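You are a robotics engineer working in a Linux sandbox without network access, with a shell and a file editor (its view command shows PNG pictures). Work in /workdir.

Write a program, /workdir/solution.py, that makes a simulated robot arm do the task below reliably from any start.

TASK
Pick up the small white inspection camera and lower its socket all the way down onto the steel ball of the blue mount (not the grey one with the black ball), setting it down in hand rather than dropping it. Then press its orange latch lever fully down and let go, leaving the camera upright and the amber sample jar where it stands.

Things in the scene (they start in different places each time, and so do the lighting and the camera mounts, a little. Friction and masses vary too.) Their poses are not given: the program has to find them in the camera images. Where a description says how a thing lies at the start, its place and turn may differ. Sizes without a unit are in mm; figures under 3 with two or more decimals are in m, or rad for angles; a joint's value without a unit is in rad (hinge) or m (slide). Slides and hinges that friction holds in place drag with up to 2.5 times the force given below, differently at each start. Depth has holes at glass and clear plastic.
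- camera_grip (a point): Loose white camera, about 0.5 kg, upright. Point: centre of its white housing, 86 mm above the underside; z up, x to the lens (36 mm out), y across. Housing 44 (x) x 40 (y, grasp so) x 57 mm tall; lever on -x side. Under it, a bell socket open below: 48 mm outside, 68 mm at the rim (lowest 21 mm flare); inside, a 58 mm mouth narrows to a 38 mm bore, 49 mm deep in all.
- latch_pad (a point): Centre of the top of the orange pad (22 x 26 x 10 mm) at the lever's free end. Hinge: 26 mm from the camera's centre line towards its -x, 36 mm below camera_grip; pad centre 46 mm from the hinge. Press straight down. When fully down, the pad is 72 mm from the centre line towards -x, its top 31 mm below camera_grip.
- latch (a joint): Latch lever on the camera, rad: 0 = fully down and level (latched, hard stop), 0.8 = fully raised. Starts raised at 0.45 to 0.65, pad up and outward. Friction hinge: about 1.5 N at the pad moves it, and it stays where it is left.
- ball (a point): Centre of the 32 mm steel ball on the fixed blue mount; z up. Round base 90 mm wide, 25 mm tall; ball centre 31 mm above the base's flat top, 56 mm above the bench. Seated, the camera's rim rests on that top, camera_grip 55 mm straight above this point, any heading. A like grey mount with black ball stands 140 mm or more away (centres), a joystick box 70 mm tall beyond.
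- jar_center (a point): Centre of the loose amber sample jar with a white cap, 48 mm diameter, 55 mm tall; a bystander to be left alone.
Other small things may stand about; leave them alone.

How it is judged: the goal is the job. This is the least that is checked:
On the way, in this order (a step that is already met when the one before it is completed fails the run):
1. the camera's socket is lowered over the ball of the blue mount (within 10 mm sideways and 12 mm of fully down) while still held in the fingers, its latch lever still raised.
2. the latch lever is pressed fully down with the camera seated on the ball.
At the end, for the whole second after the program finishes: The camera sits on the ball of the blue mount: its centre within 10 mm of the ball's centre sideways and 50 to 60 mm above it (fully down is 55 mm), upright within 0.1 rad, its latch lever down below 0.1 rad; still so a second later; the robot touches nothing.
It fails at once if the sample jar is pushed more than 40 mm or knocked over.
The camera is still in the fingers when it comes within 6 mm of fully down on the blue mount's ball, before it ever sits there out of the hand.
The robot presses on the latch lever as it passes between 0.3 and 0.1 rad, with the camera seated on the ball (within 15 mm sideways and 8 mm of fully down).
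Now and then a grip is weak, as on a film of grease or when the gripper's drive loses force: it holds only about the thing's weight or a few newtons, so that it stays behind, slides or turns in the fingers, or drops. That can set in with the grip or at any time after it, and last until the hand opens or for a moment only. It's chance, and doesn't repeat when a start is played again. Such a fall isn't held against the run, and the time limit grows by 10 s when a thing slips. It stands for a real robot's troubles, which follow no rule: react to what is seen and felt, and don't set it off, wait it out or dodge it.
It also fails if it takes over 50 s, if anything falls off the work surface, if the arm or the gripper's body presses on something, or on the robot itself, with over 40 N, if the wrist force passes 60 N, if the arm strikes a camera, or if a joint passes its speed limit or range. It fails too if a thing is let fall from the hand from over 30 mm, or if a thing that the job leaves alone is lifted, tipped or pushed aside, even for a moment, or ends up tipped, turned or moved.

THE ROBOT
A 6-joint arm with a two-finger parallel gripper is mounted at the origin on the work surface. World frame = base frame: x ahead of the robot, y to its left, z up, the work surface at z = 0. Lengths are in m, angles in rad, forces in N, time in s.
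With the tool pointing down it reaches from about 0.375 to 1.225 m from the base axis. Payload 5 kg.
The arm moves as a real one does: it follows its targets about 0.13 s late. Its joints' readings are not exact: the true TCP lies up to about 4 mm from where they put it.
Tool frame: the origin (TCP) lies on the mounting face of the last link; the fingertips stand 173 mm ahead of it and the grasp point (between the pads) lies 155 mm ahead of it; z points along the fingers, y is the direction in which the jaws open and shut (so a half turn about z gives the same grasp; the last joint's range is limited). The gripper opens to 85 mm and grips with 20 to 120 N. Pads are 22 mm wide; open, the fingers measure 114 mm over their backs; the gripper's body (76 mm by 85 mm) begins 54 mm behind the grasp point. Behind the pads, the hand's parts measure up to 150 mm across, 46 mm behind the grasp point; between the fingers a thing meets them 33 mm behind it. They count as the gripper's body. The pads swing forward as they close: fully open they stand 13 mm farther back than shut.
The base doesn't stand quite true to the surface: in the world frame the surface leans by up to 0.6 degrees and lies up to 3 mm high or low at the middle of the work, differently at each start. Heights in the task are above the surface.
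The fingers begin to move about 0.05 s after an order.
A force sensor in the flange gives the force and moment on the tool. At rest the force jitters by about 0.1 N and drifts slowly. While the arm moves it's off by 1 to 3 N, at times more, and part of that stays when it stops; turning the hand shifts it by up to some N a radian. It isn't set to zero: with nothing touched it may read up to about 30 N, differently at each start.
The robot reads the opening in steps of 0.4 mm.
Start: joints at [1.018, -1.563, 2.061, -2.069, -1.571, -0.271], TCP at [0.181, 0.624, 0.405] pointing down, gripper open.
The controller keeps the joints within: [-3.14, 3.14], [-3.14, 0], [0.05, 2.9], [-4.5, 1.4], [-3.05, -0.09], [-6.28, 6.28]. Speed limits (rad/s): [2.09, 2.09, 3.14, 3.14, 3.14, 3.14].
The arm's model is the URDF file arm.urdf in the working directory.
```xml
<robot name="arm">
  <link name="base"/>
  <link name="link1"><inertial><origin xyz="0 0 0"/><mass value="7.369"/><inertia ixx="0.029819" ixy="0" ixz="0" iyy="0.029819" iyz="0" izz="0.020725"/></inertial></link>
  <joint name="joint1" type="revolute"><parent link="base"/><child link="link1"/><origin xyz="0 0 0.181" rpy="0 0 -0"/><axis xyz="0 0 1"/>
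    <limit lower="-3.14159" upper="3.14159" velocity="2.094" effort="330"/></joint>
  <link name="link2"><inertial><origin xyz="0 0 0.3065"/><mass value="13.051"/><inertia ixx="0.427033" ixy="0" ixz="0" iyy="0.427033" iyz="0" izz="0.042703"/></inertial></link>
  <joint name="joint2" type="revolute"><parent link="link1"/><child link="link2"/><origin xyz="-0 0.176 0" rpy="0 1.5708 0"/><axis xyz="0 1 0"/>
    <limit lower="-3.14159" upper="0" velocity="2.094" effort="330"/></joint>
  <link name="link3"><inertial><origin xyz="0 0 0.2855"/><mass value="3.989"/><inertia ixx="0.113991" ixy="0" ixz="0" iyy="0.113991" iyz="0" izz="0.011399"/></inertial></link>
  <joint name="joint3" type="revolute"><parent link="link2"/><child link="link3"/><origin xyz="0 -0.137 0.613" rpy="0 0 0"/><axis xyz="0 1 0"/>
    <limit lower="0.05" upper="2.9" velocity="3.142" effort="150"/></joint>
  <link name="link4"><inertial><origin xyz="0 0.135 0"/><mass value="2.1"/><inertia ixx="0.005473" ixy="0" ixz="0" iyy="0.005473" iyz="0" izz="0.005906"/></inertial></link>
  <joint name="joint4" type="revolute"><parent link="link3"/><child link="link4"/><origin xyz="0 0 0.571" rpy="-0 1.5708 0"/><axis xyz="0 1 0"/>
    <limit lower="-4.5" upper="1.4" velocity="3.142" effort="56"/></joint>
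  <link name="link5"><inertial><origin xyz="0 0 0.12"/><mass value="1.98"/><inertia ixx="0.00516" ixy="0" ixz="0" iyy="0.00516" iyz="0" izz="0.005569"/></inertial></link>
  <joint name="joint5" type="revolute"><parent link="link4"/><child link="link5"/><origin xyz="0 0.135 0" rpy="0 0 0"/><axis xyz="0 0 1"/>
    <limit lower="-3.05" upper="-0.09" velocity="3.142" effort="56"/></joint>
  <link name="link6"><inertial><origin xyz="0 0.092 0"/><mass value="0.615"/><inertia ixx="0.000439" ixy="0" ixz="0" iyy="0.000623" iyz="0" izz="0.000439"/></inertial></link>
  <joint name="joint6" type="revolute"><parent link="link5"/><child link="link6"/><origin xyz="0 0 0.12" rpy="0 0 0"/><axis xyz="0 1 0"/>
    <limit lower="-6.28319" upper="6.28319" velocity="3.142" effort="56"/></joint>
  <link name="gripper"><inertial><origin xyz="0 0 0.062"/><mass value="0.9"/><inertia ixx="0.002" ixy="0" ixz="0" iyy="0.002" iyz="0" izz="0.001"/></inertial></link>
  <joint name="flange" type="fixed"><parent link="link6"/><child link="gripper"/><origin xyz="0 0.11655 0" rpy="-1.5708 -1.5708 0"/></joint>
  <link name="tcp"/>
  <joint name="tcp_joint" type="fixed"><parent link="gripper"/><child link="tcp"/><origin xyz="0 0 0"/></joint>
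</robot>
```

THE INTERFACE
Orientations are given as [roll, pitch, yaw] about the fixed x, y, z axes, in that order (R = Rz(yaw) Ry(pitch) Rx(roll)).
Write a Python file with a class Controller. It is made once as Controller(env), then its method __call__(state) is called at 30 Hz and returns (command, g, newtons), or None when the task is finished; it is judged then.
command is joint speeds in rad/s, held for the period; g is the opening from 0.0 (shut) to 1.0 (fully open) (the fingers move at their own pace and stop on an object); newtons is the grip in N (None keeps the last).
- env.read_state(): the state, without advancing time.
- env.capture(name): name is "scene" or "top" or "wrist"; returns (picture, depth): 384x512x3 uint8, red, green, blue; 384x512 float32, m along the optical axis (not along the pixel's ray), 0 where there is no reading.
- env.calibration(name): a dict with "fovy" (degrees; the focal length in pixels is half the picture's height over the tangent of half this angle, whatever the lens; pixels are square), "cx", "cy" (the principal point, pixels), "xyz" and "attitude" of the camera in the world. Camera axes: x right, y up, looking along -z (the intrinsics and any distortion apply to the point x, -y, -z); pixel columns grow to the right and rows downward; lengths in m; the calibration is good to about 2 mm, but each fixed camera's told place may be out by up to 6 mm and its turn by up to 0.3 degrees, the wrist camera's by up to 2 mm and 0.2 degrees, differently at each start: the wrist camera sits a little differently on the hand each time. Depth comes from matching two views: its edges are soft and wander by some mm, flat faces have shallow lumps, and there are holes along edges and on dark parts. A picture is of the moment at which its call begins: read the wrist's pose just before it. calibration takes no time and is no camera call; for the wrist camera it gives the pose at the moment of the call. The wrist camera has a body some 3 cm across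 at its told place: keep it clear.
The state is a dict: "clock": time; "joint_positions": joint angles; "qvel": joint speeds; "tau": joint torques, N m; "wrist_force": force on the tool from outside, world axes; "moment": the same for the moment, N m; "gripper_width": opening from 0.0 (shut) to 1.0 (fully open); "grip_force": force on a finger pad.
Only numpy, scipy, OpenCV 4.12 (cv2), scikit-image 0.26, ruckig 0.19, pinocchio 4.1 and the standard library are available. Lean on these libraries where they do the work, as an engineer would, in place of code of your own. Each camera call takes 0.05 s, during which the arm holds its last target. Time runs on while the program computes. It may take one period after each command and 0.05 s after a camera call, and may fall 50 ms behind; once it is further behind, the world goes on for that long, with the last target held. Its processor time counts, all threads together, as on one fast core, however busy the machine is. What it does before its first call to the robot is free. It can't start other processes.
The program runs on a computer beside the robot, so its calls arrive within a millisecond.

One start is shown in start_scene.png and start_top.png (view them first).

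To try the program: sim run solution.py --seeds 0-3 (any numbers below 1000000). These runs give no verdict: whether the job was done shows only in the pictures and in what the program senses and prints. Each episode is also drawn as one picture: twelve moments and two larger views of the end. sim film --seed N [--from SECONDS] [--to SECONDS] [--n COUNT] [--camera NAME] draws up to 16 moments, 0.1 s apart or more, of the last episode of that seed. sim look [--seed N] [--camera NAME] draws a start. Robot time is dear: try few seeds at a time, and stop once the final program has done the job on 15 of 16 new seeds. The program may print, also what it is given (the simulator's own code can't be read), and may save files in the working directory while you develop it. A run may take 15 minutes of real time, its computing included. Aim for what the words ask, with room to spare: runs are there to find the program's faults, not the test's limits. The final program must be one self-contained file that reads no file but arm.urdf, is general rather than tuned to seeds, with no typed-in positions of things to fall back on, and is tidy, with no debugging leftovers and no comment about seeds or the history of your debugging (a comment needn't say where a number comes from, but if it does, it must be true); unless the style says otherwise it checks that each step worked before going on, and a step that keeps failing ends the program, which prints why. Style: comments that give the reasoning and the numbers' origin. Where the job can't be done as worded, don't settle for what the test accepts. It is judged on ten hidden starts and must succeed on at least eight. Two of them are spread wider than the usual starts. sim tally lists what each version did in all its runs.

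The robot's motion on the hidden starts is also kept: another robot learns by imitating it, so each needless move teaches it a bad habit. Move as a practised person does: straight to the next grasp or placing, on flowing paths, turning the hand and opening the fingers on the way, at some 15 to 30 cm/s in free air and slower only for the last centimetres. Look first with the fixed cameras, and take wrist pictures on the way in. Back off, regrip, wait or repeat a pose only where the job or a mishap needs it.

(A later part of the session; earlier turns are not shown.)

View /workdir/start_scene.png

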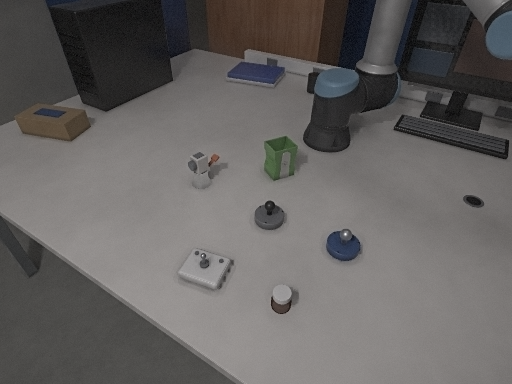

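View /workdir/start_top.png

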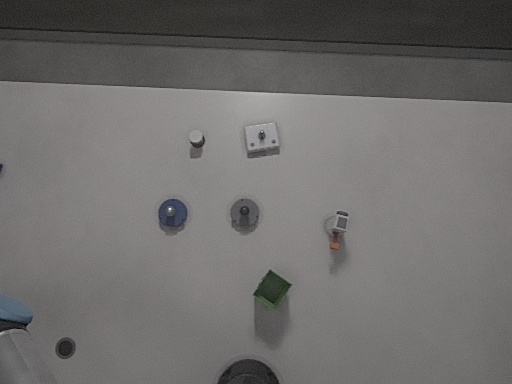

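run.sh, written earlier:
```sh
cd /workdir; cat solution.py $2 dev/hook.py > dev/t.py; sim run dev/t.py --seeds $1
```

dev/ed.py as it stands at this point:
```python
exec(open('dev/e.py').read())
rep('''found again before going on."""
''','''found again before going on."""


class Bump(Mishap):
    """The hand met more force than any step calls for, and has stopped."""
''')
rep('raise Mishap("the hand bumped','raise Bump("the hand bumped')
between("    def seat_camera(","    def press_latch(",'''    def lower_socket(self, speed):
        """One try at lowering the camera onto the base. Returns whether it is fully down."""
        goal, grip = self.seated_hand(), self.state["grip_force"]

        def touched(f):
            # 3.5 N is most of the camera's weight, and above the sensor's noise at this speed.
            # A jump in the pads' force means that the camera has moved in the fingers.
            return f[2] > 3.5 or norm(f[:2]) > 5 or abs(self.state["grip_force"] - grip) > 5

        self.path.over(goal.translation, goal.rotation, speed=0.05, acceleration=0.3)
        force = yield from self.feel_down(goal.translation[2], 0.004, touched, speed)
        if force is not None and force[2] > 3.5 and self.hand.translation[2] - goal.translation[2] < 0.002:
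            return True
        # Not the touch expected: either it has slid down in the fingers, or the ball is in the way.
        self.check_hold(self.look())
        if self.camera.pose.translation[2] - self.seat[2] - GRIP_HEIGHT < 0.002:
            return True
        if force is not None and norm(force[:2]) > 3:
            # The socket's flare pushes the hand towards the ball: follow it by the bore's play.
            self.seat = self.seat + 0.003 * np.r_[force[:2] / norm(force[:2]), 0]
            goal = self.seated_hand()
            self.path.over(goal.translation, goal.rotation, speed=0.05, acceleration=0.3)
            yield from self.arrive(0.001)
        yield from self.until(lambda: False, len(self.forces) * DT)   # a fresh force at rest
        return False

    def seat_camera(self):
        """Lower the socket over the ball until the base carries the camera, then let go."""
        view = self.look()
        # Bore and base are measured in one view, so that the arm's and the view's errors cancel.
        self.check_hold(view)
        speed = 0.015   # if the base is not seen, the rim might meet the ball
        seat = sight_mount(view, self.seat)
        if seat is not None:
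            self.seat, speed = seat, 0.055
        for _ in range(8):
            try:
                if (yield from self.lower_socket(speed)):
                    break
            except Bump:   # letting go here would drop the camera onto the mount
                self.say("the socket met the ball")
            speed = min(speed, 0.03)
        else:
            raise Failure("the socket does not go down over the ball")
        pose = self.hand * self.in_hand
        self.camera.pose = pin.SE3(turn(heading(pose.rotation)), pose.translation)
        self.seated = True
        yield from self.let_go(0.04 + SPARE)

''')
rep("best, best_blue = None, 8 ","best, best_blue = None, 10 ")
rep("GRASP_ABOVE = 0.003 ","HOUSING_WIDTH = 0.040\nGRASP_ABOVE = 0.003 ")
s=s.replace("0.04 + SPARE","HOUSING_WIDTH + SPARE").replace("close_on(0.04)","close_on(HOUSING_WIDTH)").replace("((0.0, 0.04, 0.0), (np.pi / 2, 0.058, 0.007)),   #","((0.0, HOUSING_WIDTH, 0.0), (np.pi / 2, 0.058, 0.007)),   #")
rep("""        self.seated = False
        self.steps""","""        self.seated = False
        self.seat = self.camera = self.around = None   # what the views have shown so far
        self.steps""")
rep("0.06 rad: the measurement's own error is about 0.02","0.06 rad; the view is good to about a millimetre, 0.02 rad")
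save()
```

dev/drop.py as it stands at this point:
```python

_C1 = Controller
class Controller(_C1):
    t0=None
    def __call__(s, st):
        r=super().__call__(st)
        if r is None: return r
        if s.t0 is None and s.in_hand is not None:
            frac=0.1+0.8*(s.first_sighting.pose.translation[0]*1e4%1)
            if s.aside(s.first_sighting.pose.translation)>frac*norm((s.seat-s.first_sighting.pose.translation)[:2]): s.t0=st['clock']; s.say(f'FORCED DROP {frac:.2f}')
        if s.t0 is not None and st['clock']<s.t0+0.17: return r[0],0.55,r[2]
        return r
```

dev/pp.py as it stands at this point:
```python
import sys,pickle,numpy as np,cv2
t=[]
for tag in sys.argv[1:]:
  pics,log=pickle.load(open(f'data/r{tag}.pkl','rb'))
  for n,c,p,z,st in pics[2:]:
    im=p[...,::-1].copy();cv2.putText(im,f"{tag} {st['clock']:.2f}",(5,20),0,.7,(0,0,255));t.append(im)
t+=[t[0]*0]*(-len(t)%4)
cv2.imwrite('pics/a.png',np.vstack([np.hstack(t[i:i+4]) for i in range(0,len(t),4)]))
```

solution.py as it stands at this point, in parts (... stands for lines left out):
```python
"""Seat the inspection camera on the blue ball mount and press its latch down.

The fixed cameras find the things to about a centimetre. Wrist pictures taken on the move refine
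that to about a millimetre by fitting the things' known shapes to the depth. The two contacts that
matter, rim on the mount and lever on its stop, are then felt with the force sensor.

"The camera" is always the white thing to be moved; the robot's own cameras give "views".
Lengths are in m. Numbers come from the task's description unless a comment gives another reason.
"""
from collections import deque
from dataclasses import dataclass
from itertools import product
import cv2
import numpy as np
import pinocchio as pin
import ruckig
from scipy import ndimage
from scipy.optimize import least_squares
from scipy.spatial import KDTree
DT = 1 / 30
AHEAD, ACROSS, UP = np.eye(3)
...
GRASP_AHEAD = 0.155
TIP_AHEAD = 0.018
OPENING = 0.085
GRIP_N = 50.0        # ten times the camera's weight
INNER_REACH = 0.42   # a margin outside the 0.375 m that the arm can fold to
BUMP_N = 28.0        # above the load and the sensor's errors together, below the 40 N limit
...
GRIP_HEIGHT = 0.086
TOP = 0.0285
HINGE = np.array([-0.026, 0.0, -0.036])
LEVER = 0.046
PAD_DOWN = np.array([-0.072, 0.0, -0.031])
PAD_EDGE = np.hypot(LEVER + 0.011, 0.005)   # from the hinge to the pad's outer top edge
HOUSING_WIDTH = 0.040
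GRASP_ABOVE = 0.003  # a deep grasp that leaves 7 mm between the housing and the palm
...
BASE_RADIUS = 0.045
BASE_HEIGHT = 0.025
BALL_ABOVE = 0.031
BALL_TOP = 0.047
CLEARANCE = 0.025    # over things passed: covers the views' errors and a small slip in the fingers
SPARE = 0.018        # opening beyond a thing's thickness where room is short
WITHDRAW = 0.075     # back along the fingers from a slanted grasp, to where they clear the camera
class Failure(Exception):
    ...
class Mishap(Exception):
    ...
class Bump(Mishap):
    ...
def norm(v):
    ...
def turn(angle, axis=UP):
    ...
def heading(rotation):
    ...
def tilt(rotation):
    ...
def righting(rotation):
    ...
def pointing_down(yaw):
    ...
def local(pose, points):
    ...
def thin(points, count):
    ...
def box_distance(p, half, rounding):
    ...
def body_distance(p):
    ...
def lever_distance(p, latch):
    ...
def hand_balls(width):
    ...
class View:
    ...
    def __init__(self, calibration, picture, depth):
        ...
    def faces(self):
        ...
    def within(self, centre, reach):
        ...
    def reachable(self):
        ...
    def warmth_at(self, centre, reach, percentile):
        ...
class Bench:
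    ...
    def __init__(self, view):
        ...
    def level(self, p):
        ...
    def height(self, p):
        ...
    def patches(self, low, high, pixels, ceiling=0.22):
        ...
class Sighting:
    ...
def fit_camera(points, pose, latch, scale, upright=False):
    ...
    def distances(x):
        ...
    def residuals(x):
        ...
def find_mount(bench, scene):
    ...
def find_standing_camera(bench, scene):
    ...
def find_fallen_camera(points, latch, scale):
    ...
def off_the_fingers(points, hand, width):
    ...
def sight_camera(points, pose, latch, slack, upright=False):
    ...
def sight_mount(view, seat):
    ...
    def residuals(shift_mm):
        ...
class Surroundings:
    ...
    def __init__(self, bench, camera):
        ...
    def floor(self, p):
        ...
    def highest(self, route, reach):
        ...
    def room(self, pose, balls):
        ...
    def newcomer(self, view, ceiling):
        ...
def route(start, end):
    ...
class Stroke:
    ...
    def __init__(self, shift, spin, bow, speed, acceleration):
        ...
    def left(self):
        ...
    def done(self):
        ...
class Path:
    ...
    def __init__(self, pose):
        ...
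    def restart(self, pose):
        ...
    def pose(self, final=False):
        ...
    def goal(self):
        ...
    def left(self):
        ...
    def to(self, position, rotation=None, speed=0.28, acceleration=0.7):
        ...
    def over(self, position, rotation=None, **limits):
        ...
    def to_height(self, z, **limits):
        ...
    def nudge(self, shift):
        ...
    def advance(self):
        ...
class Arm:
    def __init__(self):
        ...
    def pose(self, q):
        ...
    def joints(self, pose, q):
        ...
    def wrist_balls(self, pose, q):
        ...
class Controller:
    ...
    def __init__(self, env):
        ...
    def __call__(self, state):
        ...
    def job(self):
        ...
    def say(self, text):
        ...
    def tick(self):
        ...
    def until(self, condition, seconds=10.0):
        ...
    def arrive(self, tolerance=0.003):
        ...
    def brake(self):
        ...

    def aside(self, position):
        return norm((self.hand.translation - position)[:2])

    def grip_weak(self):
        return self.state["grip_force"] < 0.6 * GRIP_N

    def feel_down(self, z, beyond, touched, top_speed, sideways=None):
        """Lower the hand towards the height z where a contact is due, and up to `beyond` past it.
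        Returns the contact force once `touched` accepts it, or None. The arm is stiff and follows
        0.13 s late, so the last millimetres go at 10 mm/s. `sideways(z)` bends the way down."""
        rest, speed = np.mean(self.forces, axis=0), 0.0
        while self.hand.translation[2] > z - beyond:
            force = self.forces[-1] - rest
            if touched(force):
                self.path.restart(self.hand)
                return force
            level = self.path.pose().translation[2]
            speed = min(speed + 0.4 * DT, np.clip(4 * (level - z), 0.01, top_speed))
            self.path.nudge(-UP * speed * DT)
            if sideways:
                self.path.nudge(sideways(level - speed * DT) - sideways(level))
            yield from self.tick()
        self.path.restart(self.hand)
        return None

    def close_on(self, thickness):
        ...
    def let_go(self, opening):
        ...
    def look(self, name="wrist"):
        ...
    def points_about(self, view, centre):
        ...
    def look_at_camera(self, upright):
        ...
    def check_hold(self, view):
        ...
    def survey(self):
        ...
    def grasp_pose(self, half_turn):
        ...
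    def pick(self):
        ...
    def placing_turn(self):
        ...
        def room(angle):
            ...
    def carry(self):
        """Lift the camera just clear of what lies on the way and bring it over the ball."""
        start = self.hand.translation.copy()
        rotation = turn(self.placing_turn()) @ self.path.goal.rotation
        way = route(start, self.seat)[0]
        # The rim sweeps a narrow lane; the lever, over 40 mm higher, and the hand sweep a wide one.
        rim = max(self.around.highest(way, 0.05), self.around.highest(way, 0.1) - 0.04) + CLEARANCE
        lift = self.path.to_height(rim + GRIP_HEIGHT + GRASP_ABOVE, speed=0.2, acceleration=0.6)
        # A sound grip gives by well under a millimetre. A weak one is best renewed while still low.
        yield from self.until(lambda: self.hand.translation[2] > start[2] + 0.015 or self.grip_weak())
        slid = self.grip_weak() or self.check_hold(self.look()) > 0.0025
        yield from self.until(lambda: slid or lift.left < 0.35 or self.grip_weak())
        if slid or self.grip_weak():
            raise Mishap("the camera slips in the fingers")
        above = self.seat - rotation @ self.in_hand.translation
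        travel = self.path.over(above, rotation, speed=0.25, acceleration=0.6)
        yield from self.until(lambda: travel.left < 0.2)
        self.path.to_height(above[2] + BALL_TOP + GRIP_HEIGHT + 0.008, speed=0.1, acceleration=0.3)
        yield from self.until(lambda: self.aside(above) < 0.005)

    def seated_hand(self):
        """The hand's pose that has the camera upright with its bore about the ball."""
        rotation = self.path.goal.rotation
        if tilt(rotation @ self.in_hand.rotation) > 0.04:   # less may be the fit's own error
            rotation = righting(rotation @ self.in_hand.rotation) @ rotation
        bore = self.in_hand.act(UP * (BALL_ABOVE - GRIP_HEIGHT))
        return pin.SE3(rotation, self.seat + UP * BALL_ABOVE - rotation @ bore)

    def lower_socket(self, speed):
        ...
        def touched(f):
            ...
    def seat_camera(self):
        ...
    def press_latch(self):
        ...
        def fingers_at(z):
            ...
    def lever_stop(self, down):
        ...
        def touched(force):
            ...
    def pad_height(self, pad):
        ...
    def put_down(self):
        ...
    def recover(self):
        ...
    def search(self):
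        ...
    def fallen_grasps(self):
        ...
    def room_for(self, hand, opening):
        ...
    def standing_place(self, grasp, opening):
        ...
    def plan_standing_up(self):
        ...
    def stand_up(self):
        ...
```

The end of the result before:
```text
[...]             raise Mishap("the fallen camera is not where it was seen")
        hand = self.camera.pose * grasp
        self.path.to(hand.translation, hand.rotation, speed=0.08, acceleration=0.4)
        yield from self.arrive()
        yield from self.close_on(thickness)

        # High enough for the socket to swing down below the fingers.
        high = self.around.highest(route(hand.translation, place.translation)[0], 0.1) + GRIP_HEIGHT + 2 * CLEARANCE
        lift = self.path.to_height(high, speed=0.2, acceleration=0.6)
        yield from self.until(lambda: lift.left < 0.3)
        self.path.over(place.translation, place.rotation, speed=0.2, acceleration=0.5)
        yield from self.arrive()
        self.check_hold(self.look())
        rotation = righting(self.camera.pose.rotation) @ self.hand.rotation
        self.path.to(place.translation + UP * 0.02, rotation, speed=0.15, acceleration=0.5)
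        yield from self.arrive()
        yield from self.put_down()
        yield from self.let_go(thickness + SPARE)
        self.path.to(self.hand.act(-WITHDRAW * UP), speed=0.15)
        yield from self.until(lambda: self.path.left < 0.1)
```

```bash
cd /workdir; cat > dev/ed.py <<'E'
exec(open('dev/e.py').read())
between("        above = self.seat - rotation @ self.in_hand.translation","    def seated_hand",'''        travel = self.path.over(self.seat - rotation @ self.in_hand.translation, rotation, speed=0.25, acceleration=0.6)
        grip, moved = self.state["grip_force"], False
        while travel.left > 0.2:
            yield from self.tick()
            moved = moved or self.grip_changed(grip)
            if moved and not self.grip_weak():
                # It slid and is held again: win back the height that its rim has lost.
                slid = self.check_hold(self.look())
                self.say(f"the camera slid {slid * 1000:.0f} mm in the fingers")
                self.path.to_height(self.path.goal.translation[2] + max(slid, 0.0), speed=0.15)
                grip, moved = self.state["grip_force"], False
        above = self.seat + UP * (BALL_TOP + 0.008 + GRIP_HEIGHT) - rotation @ self.in_hand.translation
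        self.path.to(above, speed=0.1, acceleration=0.3)
        yield from self.until(lambda: self.aside(above) < 0.005)

''')
rep("""    def feel_down(""",'''    def grip_changed(self, before):
        """A still grip is steady to about 1 N: a jump means that the camera has moved in it."""
        return abs(self.state["grip_force"] - before) > 4

    def feel_down(''')
rep("""            # A jump in the pads' force means that the camera has moved in the fingers.
""","")
rep('abs(self.state["grip_force"] - grip) > 5','self.grip_changed(grip)')
rep("by well under a millimetre","by under a millimetre")
rep("that to about a millimetre by fitting the things' known shapes to the depth. The two contacts that\nmatter,","that to a millimetre or two by fitting the things' known shapes to the depth. The two contacts that\nmatter,")
save()
E
python dev/ed.py; sed "s/+0.17: return r\[0\],0.55/+0.02+0.033*int(s.seat[1]*1e4%2): return r[0],0.48/" dev/drop.py > dev/slip.py; sh dev/run.sh 25-27 dev/slip.py
```

```text
seed 25: ran (14.32 s)
  peaks (forces smoothed over 0.04 s; joint_speed as a share of its limit): {'wrist_N': 8.86, 'joint_speed': 0.34}
  printed:
      3.8 s    sight True [ 0.557 -0.239  0.089] corr [ 0.8 -1.7  6.5] tilt 0.00 latch 0.48 sup 1.00
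      5.7 s    hold [ 0.  -0.3  3. ] slid -0.2 tilt 0.011 latch 0.46 sup 1.00 g 51
      7.7 s  FORCED DROP 0.74
      7.9 s    hold [ 0.  -1.   9.2] slid 6.2 tilt 0.013 latch 0.47 sup 1.00 g 53
      7.9 s  the camera slid 6 mm in the fingers
      8.4 s    hold [ 0.2 -0.3  9.3] slid 0.0 tilt 0.010 latch 0.47 sup 1.00 g 53
               mount [0.443 0.218 0.027] [ 3.   4.7 -0.2]
     10.0 s    felt [-2.4 -0.6 12.7] gap 0.2
     12.1 s    felt [-0.6 -0.3  3.5] gap 1.2
     13.0 s    pad 0.2
     13.0 s  done: the camera is seated and latched
    tag 14503
seed 26: ran (12.57 s)
  peaks (forces smoothed over 0.04 s; joint_speed as a share of its limit): {'wrist_N': 10.23, 'joint_speed': 0.33}
  printed:
      3.4 s    sight True [ 0.472 -0.164  0.086] corr [ 8.5 -6.6 13.1] tilt 0.00 latch 0.65 sup 1.00
      5.2 s    hold [0.5 0.1 3.2] slid -0.0 tilt 0.010 latch 0.64 sup 1.00 g 51
      6.7 s  FORCED DROP 0.84
      6.9 s    hold [ 1.9  0.5 30.9] slid 27.7 tilt 0.023 latch 0.62 sup 1.00 g 55
               mount [ 0.608 -0.006  0.026] [-2.2  2.9 -1.7]
      8.0 s    felt [-1.7 -1.8  8. ] gap 0.3
     10.3 s    felt [-1.1 -1.   6. ] gap 0.2
     11.2 s    pad 0.0
     11.2 s  done: the camera is seated and latched
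    tag 29801
seed 27: ran (15.02 s)
  peaks (forces smoothed over 0.04 s; joint_speed as a share of its limit): {'wrist_N': 5.68, 'joint_speed': 0.34}
  printed:
      4.2 s    sight True [ 0.603 -0.346  0.087] corr [-2.5  0.1 -1.3] tilt 0.00 latch 0.62 sup 0.98
      6.1 s    hold [0.1 1.1 3. ] slid -0.3 tilt 0.017 latch 0.63 sup 0.99 g 51
      8.3 s  FORCED DROP 0.70
      8.4 s    hold [0.  2.  8.9] slid 5.8 tilt 0.003 latch 0.62 sup 0.99 g 56
      8.4 s  the camera slid 6 mm in the fingers
      9.1 s    hold [0.  1.5 8.9] slid 0.0 tilt 0.004 latch 0.63 sup 0.98 g 56
               mount [0.628 0.168 0.027] [3.4 2.1 1.7]
     10.6 s    felt [-2.5 -1.8  9.4] gap 0.4
     12.8 s    felt [0.4 1.1 4.5] gap 2.0
     13.7 s    pad -0.0
     13.7 s  done: the camera is seated and latched
    tag 74267
seed 25 drawn, picture: /workdir/pics/film_43_25.png
seed 26 drawn, picture: /workdir/pics/film_43_26.png
seed 27 drawn, picture: /workdir/pics/film_43_27.png
3 run
```

```bash
cd /workdir; python -m pyflakes solution.py 2>/dev/null; awk 'length>120' solution.py; sim run solution.py --seeds 1000-1007; sim run solution.py --seeds 1008-1015
```

```text
seed 1000: ran (14.83 s)
  peaks (forces smoothed over 0.04 s; joint_speed as a share of its limit): {'wrist_N': 6.4, 'joint_speed': 0.33}
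  printed:
     13.5 s  done: the camera is seated and latched
seed 1001: ran (15.2 s)
  peaks (forces smoothed over 0.04 s; joint_speed as a share of its limit): {'wrist_N': 6.65, 'joint_speed': 0.33}
  printed:
     13.8 s  done: the camera is seated and latched
seed 1002: ran (14.7 s)
  peaks (forces smoothed over 0.04 s; joint_speed as a share of its limit): {'wrist_N': 6.12, 'joint_speed': 0.33}
  printed:
     13.3 s  done: the camera is seated and latched
seed 1003: ran (14.46 s, 0.06 s of it while the program computed)
  peaks (forces smoothed over 0.04 s; joint_speed as a share of its limit): {'wrist_N': 5.41, 'joint_speed': 0.32}
  printed:
     13.1 s  done: the camera is seated and latched
seed 1004: ran (14.07 s)
  peaks (forces smoothed over 0.04 s; joint_speed as a share of its limit): {'wrist_N': 7.28, 'joint_speed': 0.33}
  printed:
     12.7 s  done: the camera is seated and latched
seed 1005: ran (15.08 s)
  peaks (forces smoothed over 0.04 s; joint_speed as a share of its limit): {'wrist_N': 7.69, 'joint_speed': 0.31}
  printed:
      5.2 s  the camera slips in the fingers
     13.7 s  done: the camera is seated and latched
seed 1006: ran (15.57 s)
  peaks (forces smoothed over 0.04 s; joint_speed as a share of its limit): {'wrist_N': 7.48, 'joint_speed': 0.33}
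  printed:
     14.2 s  done: the camera is seated and latched
seed 1007: ran (13.9 s)
  peaks (forces smoothed over 0.04 s; joint_speed as a share of its limit): {'wrist_N': 7.45, 'joint_speed': 0.33}
  printed:
     12.6 s  done: the camera is seated and latched
seed 1000 drawn, picture: /workdir/pics/film_51_1000.png
seed 1001 drawn, picture: /workdir/pics/film_51_1001.png
seed 1002 drawn, picture: /workdir/pics/film_51_1002.png
seed 1003 drawn, picture: /workdir/pics/film_51_1003.png
seed 1004 drawn, picture: /workdir/pics/film_51_1004.png
seed 1005 drawn, picture: /workdir/pics/film_51_1005.png
seed 1006 drawn, picture: /workdir/pics/film_51_1006.png
seed 1007 drawn, picture: /workdir/pics/film_51_1007.png
8 run
seed 1008: ran (14.03 s)
  peaks (forces smoothed over 0.04 s; joint_speed as a share of its limit): {'wrist_N': 7.09, 'joint_speed': 0.33}
  printed:
     12.7 s  done: the camera is seated and latched
seed 1009: ran (13.8 s)
  peaks (forces smoothed over 0.04 s; joint_speed as a share of its limit): {'wrist_N': 8.78, 'joint_speed': 0.33}
  printed:
     12.4 s  done: the camera is seated and latched
seed 1010: ran (14.23 s)
  peaks (forces smoothed over 0.04 s; joint_speed as a share of its limit): {'wrist_N': 7.09, 'joint_speed': 0.33}
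  printed:
     12.9 s  done: the camera is seated and latched
seed 1011: ran (13.27 s)
  peaks (forces smoothed over 0.04 s; joint_speed as a share of its limit): {'wrist_N': 10.46, 'joint_speed': 0.37}
  printed:
     11.9 s  done: the camera is seated and latched
seed 1012: ran (13.73 s)
  peaks (forces smoothed over 0.04 s; joint_speed as a share of its limit): {'wrist_N': 9.25, 'joint_speed': 0.33}
  printed:
     12.4 s  done: the camera is seated and latched
seed 1013: ran (14.57 s)
  peaks (forces smoothed over 0.04 s; joint_speed as a share of its limit): {'wrist_N': 6.48, 'joint_speed': 0.31}
  printed:
     13.2 s  done: the camera is seated and latched
seed 1014: ran (14.1 s)
  peaks (forces smoothed over 0.04 s; joint_speed as a share of its limit): {'wrist_N': 6.43, 'joint_speed': 0.33}
  printed:
     12.8 s  done: the camera is seated and latched
seed 1015: ran (14.93 s)
  peaks (forces smoothed over 0.04 s; joint_speed as a share of its limit): {'wrist_N': 6.76, 'joint_speed': 0.33}
  printed:
     13.6 s  done: the camera is seated and latched
seed 1008 drawn, picture: /workdir/pics/film_59_1008.png
seed 1009 drawn, picture: /workdir/pics/film_59_1009.png
seed 1010 drawn, picture: /workdir/pics/film_59_1010.png
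seed 1011 drawn, picture: /workdir/pics/film_59_1011.png
seed 1012 drawn, picture: /workdir/pics/film_59_1012.png
seed 1013 drawn, picture: /workdir/pics/film_59_1013.png
seed 1014 drawn, picture: /workdir/pics/film_59_1014.png
seed 1015 drawn, picture: /workdir/pics/film_59_1015.png
8 run
```

```bash
cd /workdir; python - <<'E'
import cv2,glob,numpy as np
fs=sorted(glob.glob('pics/film_5[19]_10*.png'),key=lambda f:f[-8:])
a=[];b=[]
for f in fs:
    im=cv2.imread(f);s=f[-8:-4]
    x=np.hstack([im[0:225,0:300][50:215,50:270],im[450:675,900:1200][50:215,50:270]]);x=cv2.resize(x,None,fx=1.15,fy=1.15,interpolation=cv2.INTER_CUBIC)
    w=cv2.resize(im[675:,:600],(x.shape[1]//2+60,235));w=cv2.copyMakeBorder(w,0,0,0,x.shape[1]-w.shape[1],0)
    t=np.vstack([x,w]);cv2.putText(t,s,(340,300),0,1,(0,255,255),2);a.append(t)
cv2.imwrite('pics/a.png',np.vstack([np.hstack(a[i:i+4]) for i in range(0,16,4)]))
E
sim tally; sim film --seed 1005 --from 4.4 --to 14 --n 16 --camera scene
```

View /workdir/pics/a.png

```text
version 1, dev/probe.py: 8 runs, on seeds 0-7; peak wrist force 0 N, highest fall 0 mm, largest shift of a thing to be left alone 0 mm
version 2, dev/probe2.py: 2 runs, on seeds 0,4; peak wrist force 8 N, highest fall 0 mm, largest shift of a thing to be left alone 0 mm
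version 3, dev/t.py: 4 runs, on seeds 0-3; peak wrist force 13 N, highest fall 0 mm, largest shift of a thing to be left alone 0 mm
version 4, dev/t.py: 8 runs, on seeds 0-7; peak wrist force 9 N, highest fall 0 mm, largest shift of a thing to be left alone 0 mm
version 5, dev/t.py: 6 runs, on seeds 10-15; peak wrist force 24 N, highest fall 80 mm, largest shift of a thing to be left alone 0 mm
version 6, dev/t.py: 6 runs, on seeds 10,15-19; peak wrist force 16 N, highest fall 81 mm, largest shift of a thing to be left alone 0 mm
version 7, dev/t.py: 4 runs, on seeds 20-23; peak wrist force 26 N, highest fall 5 mm, largest shift of a thing to be left alone 0 mm
version 8, dev/t.py: 2 runs, on seeds 22,24; peak wrist force 23 N, highest fall 0 mm, largest shift of a thing to be left alone 0 mm
version 9, dev/t.py: 3 runs, on seeds 25-27; peak wrist force 10 N, highest fall 4 mm, largest shift of a thing to be left alone 0 mm
version 10, solution.py as it stands: 16 runs, on seeds 1000-1015; peak wrist force 10 N, highest fall 0 mm, largest shift of a thing to be left alone 0 mm
picture: /workdir/pics/part_2_1005.png
```

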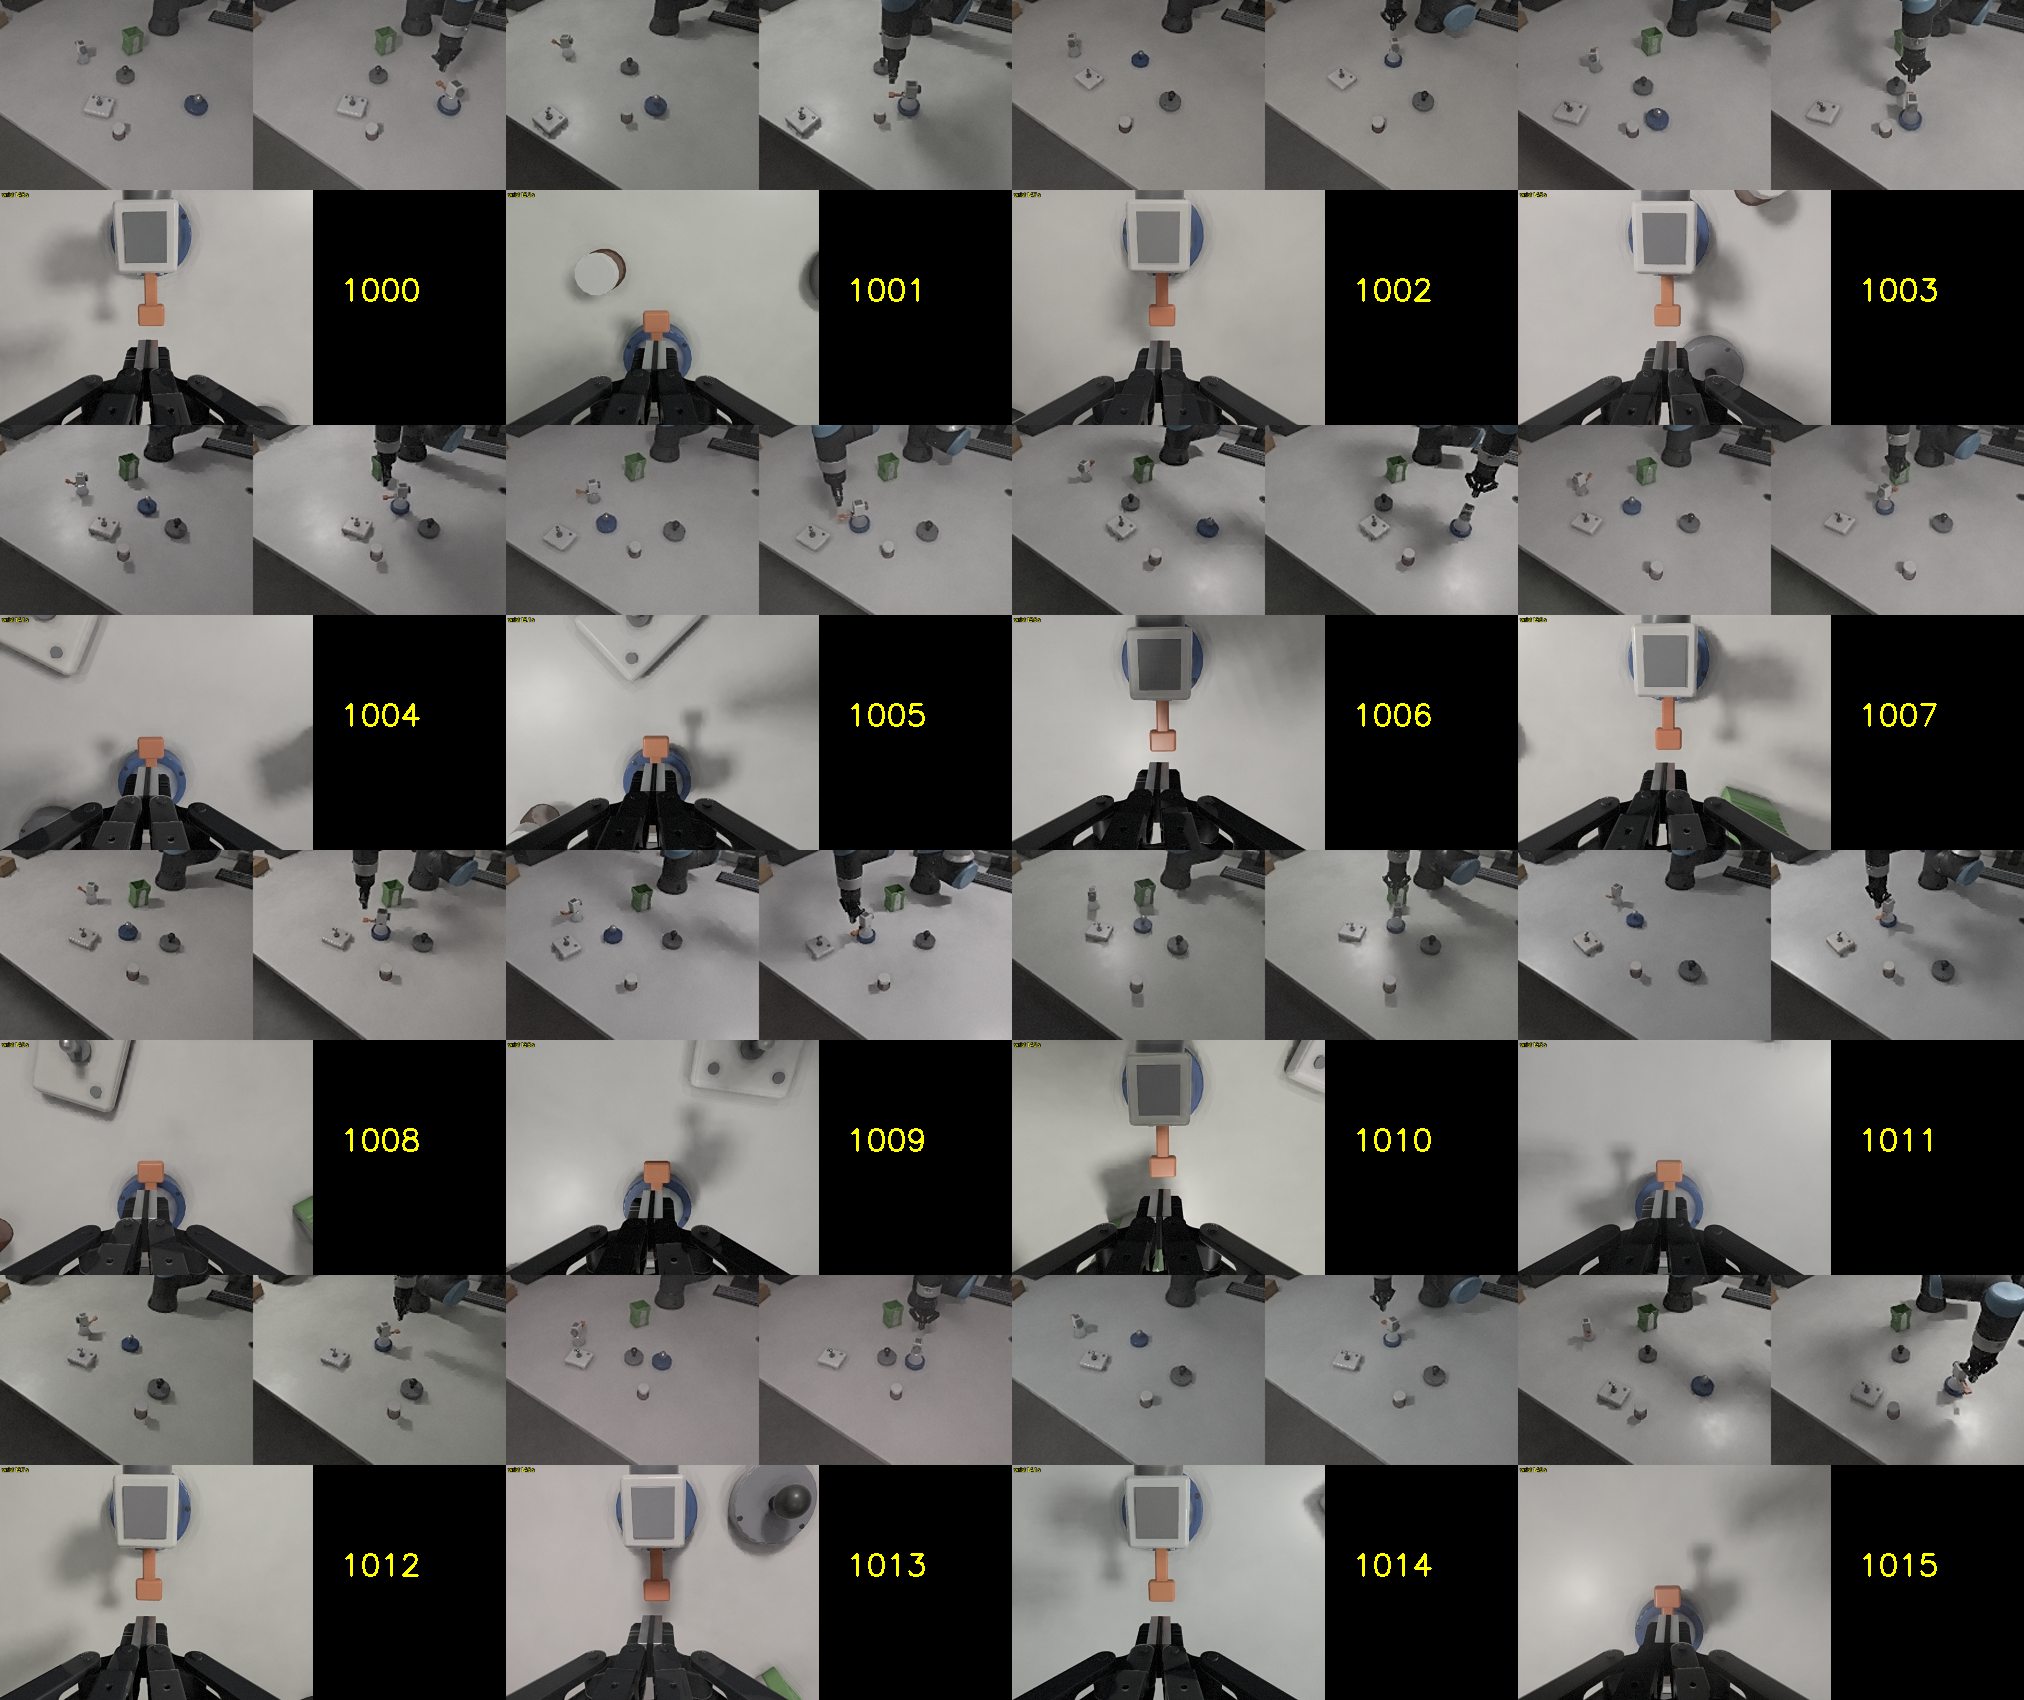

